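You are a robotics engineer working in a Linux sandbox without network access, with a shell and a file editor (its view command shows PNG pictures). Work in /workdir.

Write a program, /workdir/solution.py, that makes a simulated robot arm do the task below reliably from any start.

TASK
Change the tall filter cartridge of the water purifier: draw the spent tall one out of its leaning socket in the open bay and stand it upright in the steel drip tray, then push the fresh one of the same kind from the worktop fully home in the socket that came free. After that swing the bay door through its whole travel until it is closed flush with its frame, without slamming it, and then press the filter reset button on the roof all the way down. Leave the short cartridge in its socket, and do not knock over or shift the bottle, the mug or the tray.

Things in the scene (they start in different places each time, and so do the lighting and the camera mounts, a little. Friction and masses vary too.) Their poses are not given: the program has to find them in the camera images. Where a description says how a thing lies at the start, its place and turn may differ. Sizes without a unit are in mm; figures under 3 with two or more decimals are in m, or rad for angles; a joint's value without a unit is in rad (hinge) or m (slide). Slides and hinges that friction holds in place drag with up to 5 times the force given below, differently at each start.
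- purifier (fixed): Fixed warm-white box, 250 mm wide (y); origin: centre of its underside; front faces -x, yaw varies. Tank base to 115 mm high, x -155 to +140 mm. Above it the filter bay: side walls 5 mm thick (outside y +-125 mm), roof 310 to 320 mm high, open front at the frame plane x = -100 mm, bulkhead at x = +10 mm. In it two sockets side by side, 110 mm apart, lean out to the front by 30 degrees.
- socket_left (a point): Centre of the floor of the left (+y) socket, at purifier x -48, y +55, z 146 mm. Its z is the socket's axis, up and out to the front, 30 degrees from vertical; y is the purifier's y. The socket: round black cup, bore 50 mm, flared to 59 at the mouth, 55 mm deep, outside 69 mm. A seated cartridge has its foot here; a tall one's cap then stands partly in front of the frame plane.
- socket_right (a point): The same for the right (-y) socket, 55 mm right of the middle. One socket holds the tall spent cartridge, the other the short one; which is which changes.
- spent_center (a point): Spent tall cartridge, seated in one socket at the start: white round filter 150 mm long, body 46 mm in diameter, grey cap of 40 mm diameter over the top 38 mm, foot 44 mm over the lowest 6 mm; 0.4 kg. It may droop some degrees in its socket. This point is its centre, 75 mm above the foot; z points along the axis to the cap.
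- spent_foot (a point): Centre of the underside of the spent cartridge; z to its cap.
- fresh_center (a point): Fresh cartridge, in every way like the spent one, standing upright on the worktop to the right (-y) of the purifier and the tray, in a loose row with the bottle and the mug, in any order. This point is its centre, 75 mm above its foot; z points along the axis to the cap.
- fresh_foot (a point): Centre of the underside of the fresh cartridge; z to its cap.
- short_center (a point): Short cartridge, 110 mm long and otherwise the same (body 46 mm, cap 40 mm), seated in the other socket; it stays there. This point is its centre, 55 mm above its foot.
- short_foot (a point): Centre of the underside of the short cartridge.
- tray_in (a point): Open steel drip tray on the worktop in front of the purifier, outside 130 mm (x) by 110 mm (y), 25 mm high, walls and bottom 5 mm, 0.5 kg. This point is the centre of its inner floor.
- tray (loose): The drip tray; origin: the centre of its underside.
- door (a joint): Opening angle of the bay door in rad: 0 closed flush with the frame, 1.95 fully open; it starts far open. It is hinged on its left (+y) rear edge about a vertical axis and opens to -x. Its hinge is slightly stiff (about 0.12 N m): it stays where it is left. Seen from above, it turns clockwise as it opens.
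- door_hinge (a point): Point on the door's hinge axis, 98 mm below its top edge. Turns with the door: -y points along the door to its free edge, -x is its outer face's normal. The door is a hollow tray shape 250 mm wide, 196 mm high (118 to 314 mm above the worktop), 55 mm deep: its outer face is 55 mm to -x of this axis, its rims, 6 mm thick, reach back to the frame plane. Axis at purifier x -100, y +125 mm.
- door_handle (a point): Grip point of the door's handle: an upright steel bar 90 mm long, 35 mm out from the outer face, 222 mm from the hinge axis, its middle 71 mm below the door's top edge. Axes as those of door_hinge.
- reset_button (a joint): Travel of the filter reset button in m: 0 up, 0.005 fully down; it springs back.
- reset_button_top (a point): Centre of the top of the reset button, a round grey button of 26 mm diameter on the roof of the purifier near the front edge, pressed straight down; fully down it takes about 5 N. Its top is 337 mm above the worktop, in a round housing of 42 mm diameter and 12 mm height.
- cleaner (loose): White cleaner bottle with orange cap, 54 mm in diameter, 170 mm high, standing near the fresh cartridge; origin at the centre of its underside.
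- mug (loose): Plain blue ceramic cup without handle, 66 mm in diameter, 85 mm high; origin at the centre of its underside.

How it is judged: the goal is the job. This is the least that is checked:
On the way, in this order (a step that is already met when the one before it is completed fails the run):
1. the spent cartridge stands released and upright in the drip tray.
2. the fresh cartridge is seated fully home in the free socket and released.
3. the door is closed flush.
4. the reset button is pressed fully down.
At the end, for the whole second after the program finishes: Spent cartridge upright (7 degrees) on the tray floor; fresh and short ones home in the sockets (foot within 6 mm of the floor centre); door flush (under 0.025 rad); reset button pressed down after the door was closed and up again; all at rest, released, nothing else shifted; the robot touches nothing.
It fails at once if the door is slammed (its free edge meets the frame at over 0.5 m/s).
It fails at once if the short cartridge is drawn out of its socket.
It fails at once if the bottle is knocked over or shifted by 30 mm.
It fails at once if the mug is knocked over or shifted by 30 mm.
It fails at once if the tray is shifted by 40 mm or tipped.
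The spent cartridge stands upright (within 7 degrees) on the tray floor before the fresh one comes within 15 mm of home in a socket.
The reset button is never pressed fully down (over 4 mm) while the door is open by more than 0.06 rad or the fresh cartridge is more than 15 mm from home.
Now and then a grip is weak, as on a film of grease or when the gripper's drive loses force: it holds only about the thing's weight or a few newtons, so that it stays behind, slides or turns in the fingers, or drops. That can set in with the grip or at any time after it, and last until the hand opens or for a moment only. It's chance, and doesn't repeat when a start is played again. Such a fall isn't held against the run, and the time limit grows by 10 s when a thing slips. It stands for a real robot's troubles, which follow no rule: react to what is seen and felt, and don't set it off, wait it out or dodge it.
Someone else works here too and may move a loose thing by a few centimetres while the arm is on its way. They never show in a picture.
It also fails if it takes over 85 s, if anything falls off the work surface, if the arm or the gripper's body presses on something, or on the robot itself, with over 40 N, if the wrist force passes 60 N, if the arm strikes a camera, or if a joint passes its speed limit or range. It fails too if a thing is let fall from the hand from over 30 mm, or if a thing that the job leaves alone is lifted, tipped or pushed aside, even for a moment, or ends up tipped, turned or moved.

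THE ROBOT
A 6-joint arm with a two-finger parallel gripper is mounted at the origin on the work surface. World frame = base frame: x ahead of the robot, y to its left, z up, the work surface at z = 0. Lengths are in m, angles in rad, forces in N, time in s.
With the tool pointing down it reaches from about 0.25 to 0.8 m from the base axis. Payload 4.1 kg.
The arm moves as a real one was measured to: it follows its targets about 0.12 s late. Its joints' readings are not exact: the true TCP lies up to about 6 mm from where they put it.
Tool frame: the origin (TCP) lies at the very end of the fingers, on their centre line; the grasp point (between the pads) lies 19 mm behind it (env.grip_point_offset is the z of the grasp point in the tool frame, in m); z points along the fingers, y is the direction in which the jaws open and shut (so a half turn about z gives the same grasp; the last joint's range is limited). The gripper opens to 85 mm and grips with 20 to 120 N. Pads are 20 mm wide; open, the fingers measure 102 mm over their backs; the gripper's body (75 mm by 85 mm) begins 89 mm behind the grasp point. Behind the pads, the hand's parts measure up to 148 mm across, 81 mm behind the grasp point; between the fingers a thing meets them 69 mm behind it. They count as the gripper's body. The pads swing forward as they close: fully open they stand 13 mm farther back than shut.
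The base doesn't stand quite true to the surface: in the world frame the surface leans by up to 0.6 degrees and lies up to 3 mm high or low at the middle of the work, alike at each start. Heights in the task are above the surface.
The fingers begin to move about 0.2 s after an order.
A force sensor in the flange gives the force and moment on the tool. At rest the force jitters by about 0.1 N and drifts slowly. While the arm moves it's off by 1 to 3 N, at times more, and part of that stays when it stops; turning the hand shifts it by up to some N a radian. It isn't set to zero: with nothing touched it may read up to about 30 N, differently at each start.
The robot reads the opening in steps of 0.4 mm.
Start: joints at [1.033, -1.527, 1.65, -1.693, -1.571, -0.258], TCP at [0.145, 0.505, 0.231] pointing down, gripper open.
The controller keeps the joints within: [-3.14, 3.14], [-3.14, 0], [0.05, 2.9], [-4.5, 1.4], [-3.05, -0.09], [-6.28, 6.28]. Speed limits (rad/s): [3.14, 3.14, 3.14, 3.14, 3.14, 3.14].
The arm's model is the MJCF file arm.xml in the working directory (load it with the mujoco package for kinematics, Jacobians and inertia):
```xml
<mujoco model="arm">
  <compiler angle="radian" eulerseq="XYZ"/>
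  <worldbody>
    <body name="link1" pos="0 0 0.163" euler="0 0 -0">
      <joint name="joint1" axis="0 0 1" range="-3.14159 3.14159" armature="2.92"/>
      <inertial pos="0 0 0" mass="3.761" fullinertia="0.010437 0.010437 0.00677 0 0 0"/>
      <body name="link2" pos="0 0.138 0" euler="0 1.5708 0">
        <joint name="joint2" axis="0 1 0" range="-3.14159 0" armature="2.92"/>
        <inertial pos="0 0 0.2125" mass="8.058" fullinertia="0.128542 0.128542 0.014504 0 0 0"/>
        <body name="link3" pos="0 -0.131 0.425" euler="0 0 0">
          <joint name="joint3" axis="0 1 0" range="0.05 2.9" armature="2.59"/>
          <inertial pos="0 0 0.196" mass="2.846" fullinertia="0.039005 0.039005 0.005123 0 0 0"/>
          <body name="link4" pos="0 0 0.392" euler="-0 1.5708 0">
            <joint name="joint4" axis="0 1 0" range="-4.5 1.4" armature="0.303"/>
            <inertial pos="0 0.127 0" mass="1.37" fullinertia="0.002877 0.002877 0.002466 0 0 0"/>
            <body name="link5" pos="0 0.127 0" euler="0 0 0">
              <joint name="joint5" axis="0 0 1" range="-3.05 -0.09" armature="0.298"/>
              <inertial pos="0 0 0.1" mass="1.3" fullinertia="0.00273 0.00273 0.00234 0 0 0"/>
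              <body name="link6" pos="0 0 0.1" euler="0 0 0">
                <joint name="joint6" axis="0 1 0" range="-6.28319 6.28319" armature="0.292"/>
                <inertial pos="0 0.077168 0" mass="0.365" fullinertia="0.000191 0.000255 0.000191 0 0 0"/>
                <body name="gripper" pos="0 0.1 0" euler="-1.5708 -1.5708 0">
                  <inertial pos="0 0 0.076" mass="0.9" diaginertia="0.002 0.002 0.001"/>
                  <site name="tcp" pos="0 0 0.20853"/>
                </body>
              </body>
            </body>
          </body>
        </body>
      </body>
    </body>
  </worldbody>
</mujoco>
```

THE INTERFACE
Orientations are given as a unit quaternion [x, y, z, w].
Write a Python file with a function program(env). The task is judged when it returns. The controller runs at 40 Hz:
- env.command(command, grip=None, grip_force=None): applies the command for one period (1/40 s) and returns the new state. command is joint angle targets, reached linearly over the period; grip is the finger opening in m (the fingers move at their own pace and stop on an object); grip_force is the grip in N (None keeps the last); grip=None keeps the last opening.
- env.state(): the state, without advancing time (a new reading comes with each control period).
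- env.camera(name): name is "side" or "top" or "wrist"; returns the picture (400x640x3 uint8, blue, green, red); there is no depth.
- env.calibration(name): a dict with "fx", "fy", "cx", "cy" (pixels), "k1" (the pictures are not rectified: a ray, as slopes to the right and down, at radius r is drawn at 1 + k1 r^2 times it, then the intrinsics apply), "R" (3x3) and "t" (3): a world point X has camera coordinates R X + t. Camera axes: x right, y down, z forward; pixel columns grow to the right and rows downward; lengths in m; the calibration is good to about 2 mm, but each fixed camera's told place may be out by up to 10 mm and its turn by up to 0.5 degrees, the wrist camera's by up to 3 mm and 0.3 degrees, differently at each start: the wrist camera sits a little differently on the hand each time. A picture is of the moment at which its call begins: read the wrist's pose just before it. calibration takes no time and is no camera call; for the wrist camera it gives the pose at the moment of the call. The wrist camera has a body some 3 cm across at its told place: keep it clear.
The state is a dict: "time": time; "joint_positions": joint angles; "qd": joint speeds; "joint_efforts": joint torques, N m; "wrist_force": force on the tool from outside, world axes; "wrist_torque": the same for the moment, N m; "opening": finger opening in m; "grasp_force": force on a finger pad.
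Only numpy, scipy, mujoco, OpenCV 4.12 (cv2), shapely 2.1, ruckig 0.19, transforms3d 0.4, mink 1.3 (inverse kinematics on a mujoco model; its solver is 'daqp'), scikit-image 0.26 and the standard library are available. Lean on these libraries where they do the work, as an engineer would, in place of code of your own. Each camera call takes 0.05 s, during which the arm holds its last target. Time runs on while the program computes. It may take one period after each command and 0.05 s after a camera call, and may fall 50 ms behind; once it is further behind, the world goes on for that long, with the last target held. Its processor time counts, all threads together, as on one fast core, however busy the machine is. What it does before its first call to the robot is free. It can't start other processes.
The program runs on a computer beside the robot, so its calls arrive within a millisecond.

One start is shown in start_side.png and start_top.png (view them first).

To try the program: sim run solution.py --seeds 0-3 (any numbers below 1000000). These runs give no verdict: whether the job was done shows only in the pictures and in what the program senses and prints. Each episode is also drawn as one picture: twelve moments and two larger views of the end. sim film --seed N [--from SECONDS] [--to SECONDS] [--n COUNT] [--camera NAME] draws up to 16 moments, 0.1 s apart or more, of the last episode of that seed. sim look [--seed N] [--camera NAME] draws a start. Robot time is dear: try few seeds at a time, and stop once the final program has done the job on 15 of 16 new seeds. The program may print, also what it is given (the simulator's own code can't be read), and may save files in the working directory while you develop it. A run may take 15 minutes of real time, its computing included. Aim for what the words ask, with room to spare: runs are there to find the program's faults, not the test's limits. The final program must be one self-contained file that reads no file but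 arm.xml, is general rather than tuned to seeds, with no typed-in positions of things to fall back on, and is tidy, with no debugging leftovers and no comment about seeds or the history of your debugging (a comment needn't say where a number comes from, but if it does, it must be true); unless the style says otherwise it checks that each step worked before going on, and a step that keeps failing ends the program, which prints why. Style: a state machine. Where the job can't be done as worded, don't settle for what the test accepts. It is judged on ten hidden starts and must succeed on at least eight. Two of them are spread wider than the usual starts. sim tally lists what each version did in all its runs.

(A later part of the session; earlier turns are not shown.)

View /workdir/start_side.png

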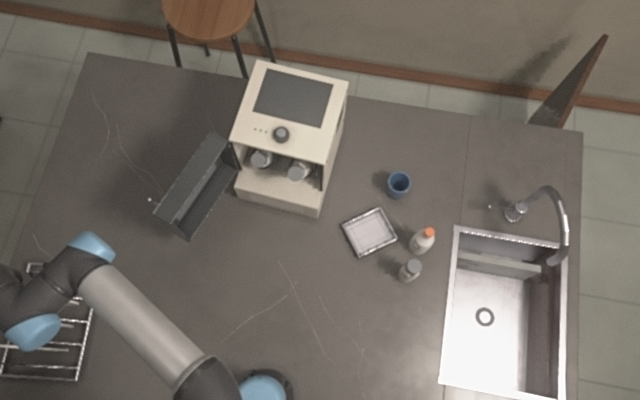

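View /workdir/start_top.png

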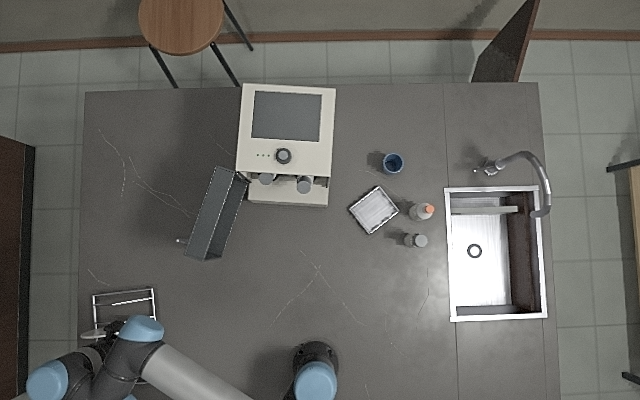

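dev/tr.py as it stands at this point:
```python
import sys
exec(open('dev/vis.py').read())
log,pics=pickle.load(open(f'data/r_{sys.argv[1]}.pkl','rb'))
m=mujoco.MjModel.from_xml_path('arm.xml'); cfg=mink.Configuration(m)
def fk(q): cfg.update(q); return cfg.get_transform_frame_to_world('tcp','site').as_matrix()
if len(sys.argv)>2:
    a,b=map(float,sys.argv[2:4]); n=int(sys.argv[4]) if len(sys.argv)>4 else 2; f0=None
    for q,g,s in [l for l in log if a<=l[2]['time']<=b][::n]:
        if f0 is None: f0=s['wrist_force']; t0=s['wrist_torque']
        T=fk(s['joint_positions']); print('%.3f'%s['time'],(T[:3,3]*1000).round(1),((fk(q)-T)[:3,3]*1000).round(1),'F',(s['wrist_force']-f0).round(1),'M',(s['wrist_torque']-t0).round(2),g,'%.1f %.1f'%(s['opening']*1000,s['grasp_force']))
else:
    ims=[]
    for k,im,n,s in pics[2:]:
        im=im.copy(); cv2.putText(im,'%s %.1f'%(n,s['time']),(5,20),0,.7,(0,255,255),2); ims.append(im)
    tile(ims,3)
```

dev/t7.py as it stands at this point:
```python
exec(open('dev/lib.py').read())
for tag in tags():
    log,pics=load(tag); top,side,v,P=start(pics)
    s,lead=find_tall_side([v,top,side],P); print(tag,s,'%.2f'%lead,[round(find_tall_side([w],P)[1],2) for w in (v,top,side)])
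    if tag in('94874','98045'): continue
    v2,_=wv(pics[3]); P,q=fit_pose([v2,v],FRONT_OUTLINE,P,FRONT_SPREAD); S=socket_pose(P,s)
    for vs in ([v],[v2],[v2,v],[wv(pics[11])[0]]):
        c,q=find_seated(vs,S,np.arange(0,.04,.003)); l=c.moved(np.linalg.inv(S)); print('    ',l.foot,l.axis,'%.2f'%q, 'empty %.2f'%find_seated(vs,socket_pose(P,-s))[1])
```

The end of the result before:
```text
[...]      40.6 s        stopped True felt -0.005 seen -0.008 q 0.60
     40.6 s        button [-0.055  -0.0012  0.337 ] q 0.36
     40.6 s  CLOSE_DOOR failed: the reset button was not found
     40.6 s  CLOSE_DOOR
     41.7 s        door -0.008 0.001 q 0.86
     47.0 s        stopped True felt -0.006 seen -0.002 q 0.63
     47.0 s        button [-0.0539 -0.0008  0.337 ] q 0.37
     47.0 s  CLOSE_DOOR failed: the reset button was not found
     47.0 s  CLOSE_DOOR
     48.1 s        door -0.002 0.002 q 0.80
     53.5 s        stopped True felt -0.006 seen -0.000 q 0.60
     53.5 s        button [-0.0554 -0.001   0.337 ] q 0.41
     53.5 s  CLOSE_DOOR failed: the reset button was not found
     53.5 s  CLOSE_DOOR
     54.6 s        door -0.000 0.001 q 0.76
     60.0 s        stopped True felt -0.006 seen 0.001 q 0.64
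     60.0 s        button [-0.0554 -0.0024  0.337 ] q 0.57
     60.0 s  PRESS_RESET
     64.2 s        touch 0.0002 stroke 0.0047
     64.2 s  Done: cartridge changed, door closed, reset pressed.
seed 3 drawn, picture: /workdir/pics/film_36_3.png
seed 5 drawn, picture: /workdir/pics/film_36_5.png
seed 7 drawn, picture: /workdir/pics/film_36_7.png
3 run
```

```bash
cd /workdir; python dev/tr.py 94874 20 25 6; echo; python dev/tr.py 03440 6.4 8.6 4; cat > dev/t9.py <<'E'
exec(open('dev/lib.py').read())
ims=[]
log,pics=load('94874')
for e in pics:
    if 19<e[3]['time']<22 or 29.5<e[3]['time']<30.2: ims.append(draw(mk(e),[],3,(220,130,420,350)))
log,pics=load('03440'); top,side,v,P=start(pics); v2,_=wv(pics[3]);P,q=fit_pose([v2,v],FRONT_OUTLINE,P,FRONT_SPREAD); S=socket_pose(P,-1)
for vs in ([v],[v2],[v2,v]):
    c,q=find_seated(vs,S); print(c.moved(np.linalg.inv(S)),q)
c,q=find_seated([v2],S)
ims.append(draw(v2,[co(c,v2,lowest=.055)],3,(220,130,420,350))); ims.append(draw(mk(pics[4]),[],3,(220,130,420,350)))
for t in ('03440','94874','98045'):
    log,pics=load(t); top,side,v,P=start(pics); v,_=wv(pics[-1]); b,q=find_button(v,P); a=np.arange(24)*np.pi/12
    ims.append(draw(v,[outline(b+.013*heading(a),X),outline(b+.021*heading(a)-.005*Z,X)],6,(265,160,365,270)))
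tile(ims,4)
E
python dev/t9.py
```

View /workdir/data/m.png

```text
20.008 [ 555.9 -371.3  120.8] [ 0. -0. -0.] F [0. 0. 0.] M [0. 0. 0.] 0.064 64.1 0.0
20.158 [ 555.9 -371.3  120.7] [0. 0. 0.] F [-0.2 -0.3 -0.2] M [ 0.02 -0.   -0.01] 0.0 64.1 0.0
20.308 [ 555.9 -371.3  120.8] [ 0.  0. -0.] F [-0.3 -0.3  0.2] M [ 0.02 -0.01 -0.01] 0.0 61.4 0.0
20.458 [ 555.9 -371.4  120.8] [ 0.  0. -0.] F [0.5 1.5 6.5] M [ 0.55 -0.15 -0.03] 0.0 39.4 6.8
20.608 [ 556.1 -371.6  121.4] [-0.2  0.2 -0.7] F [-0.9  0.1  6.4] M [0.14 0.29 0.01] 0.0 36.0 71.2
20.758 [ 555.8 -371.3  121.4] [0.1 0.  2.8] F [-0.6 -1.1 -2.5] M [-0.12  0.06 -0.03] 0.0 39.0 16.7
20.908 [ 555.7 -371.3  127.2] [ 0.1 -0.   7.4] F [-0.2 -0.9 -2. ] M [-0.09  0.06 -0.01] 0.0 39.4 8.5
21.058 [ 555.9 -371.4  136.7] [-0.   0.1  3.8] F [-0.9 -0.8 -1.9] M [-0.09  0.06 -0.  ] 0.0 39.0 7.4
21.208 [ 555.9 -371.4  140.4] [0.  0.1 0.4] F [-0.1 -0.8 -2. ] M [-0.07  0.07  0.  ] 0.0 39.0 9.7
21.517 [ 555.8 -371.3  140.7] [0.  0.  0.1] F [-0.1 -0.7 -1.9] M [-0.1   0.04 -0.  ] 0.0 39.0 9.8
21.667 [ 555.9 -371.4  140.3] [-0.   0.1 -1.3] F [-0.7 -0.7  0.4] M [-0.1   0.08 -0.  ] 0.0 39.0 10.0
21.817 [ 555.9 -371.4  138.6] [-0.   0.1 -1.4] F [-0.5 -0.6  1.1] M [-0.1   0.09 -0.  ] 0.0 39.0 10.8
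21.967 [ 555.9 -371.4  136.8] [-0.   0.1 -1.4] F [-0.5 -0.6  0.9] M [-0.12  0.1  -0.01] 0.0 39.0 11.6
22.117 [ 555.9 -371.4  135. ] [-0.   0.1 -1.4] F [-0.5 -1.3  0.5] M [-0.13  0.11 -0.  ] 0.0 39.0 9.5
22.267 [ 555.9 -371.4  133.2] [-0.   0.1 -1.4] F [-0.8 -0.6  1. ] M [-0.12  0.1  -0.01] 0.0 39.0 10.1
22.417 [ 555.9 -371.4  131.4] [ 0.   0.1 -1.4] F [-0.9 -0.9  1.2] M [-0.11  0.1  -0.02] 0.0 39.0 9.8
22.567 [ 555.9 -371.4  129.6] [-0.   0.1 -1.4] F [-0.8 -0.8  1.1] M [-0.12  0.11 -0.02] 0.0 39.0 9.8
22.717 [ 555.9 -371.4  127.8] [-0.   0.1 -1.4] F [-0.4 -0.9  1.1] M [-0.12  0.1  -0.  ] 0.0 39.0 9.8
22.867 [ 555.9 -371.4  126. ] [-0.   0.1 -1.4] F [-0.7 -0.7  0.3] M [-0.12  0.12 -0.02] 0.0 39.4 9.8
23.017 [ 555.9 -371.4  124.2] [ 0.   0.1 -1.4] F [ 0.2 -1.1  0.5] M [-0.14  0.1  -0.01] 0.0 39.4 9.8
23.167 [ 555.9 -371.4  122.4] [ 0.   0.1 -1.4] F [-0.4 -0.7  0.6] M [-0.12  0.12  0.  ] 0.0 39.4 9.8
23.317 [ 555.9 -371.4  120.6] [ 0.   0.1 -1.4] F [ 0.1 -1.   1. ] M [-0.14  0.11 -0.01] 0.0 39.4 9.8
23.467 [ 555.9 -371.4  118.8] [ 0.   0.1 -1.4] F [-0.6 -0.7  0.3] M [-0.14  0.11 -0.01] 0.0 39.4 9.8
23.617 [ 555.9 -371.4  117. ] [-0.   0.1 -1.4] F [-0.4 -0.9  0.6] M [-0.15  0.12  0.  ] 0.0 39.4 9.8
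23.767 [ 555.9 -371.4  115.2] [ 0.   0.1 -1.4] F [-1.  -1.1  0.7] M [-0.15  0.12 -0.01] 0.0 39.4 9.8
23.917 [ 555.9 -371.4  113.4] [ 0.   0.1 -1.4] F [-0.8 -0.6  1.1] M [-0.16  0.14  0.01] 0.0 39.4 9.8
24.067 [ 555.9 -371.4  111.6] [ 0.   0.1 -1.1] F [-0.5 -0.6  0.6] M [-0.18  0.13 -0.01] 0.064 39.4 9.7
24.217 [ 555.9 -371.4  110.7] [ 0.   0.1 -0.2] F [-1.1 -1.2  0.4] M [-0.18  0.14 -0.01] 0.064 39.4 9.8
24.367 [ 555.9 -371.3  110.5] [ 0.  0. -0.] F [-0.6 -0.1 -0.1] M [ 0.01  0.03 -0.01] 0.064 56.5 0.0
24.517 [ 555.9 -371.3  110.5] [ 0. -0.  0.] F [-0.3 -0.2 -0.1] M [ 0.01  0.02 -0.  ] 0.064 64.1 0.0
24.667 [ 555.9 -371.3  110.5] [-0. -0. -0.] F [-0.2 -0.3 -0.2] M [0.02 0.   0.01] 0.064 64.1 0.0
24.817 [ 555.9 -371.3  110.5] [0. 0. 0.] F [-0.6 -0.3  0. ] M [ 0.    0.02 -0.01] 0.064 64.1 0.0
24.967 [ 555.9 -371.3  110.5] [0. 0. 0.] F [-0.3 -0.2 -0.4] M [ 0.01  0.01 -0.01] 0.064 64.1 0.0

6.417 [591.6  51.2 251.2] [ 1.2 -0.  -1.7] F [0. 0. 0.] M [0. 0. 0.] 0.064 64.1 0.0
6.517 [592.6  51.2 249.7] [ 0.3 -0.  -0.2] F [-0.1 -0.   0.3] M [ 0.02 -0.01  0.  ] 0.064 64.1 0.0
6.617 [592.8  51.2 249.5] [0. 0. 0.] F [-0.1 -0.1  0.8] M [ 0.    0.01 -0.01] 0.064 64.1 0.0
6.717 [592.9  51.2 249.5] [ 0. -0. -0.] F [0.2 0.2 0.8] M [ 0.01 -0.01  0.02] 0.0 64.1 0.0
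6.817 [592.9  51.2 249.5] [ 0. -0.  0.] F [0.2 0.3 0.7] M [ 0.01  0.   -0.  ] 0.0 64.1 0.0
6.917 [592.9  51.2 249.5] [ 0. -0.  0.] F [0.3 0.4 0.5] M [ 0.  0. -0.] 0.0 54.2 0.0
7.017 [592.9  51.2 249.5] [-0. -0. -0.] F [-3.6  3.5  5.2] M [0.27 0.04 0.17] 0.0 39.4 6.8
7.117 [593.1  51.2 250.2] [-0.2 -0.  -0.8] F [-4.4  0.4  6.8] M [0.11 0.24 0.05] 0.0 36.0 70.8
7.217 [592.9  51.2 250.2] [-0.8  0.   0.4] F [-0.8 -0.   2.9] M [-0.13 -0.2  -0.08] 0.0 36.0 70.7
7.317 [591.9  51.2 250.6] [-2.1  0.1  4.1] F [ 2.8  0.4 -4.3] M [ 0.01  0.07 -0.01] 0.0 36.0 70.4
7.417 [589.6  51.3 254. ] [-3.   0.1  5.7] F [ 1.7  0.  -4.6] M [0.03 0.08 0.  ] 0.0 36.0 70.4
7.517 [586.6  51.5 258.9] [-3.3  0.2  5.9] F [ 1.9  0.2 -4.2] M [ 0.01  0.13 -0.02] 0.0 36.0 70.4
7.617 [583.4  51.6 264. ] [-3.3  0.1  5.9] F [ 2.2  0.5 -4.5] M [ 0.01  0.11 -0.01] 0.0 36.0 70.4
7.717 [580.2  51.8 269.1] [-3.3  0.1  5.9] F [ 2.2  0.3 -4.8] M [ 0.03  0.14 -0.01] 0.0 36.0 70.4
7.817 [577.1  51.9 274.1] [-3.3  0.1  5.9] F [ 2.5  0.8 -4.8] M [ 0.02  0.14 -0.01] 0.0 36.0 70.4
7.917 [573.9  52.1 279.1] [-3.3  0.1  5.9] F [ 1.7  0.2 -4.5] M [ 0.01  0.17 -0.02] 0.0 36.0 70.4
8.017 [570.6  52.2 284.2] [-3.3  0.1  6. ] F [ 1.4  0.2 -4.1] M [0.07 0.35 0.  ] 0.0 36.0 70.4
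8.117 [567.4  52.4 289.2] [-3.2  0.1  6. ] F [ 0.7  0.5 -5.3] M [0.06 0.42 0.02] 0.0 36.0 70.4
8.217 [564.2  52.5 294.3] [-3.2  0.1  6. ] F [ 1.1  0.  -4.6] M [ 0.05  0.5  -0.  ] 0.0 36.0 70.3
8.317 [560.9  52.6 299.2] [-3.2  0.1  6.1] F [-1.4  0.3 -5.9] M [0.1  1.25 0.02] 0.0 36.0 70.4
8.417 [557.8  52.8 304.1] [-2.7  0.1  5.3] F [ 0.   0.9 -5.1] M [0.04 0.81 0.  ] 0.0 36.0 70.4
8.517 [555.2  52.9 308.3] [-1.8  0.1  3.9] F [ 0.1  0.1 -4.5] M [0.05 0.82 0.  ] 0.0 36.0 70.4
Cartridge(foot=array([0.0009, 0.0001, 0.0011]), axis=array([-0.0431, -0.0024,  0.9991])) 0.7142857142857143
Cartridge(foot=array([0.001 , 0.0001, 0.0017]), axis=array([-0.0469, -0.0041,  0.9989])) 0.6007329950145647
Cartridge(foot=array([0.001 , 0.    , 0.0016]), axis=array([-0.0479, -0.0024,  0.9988])) 0.6415066219145252
```

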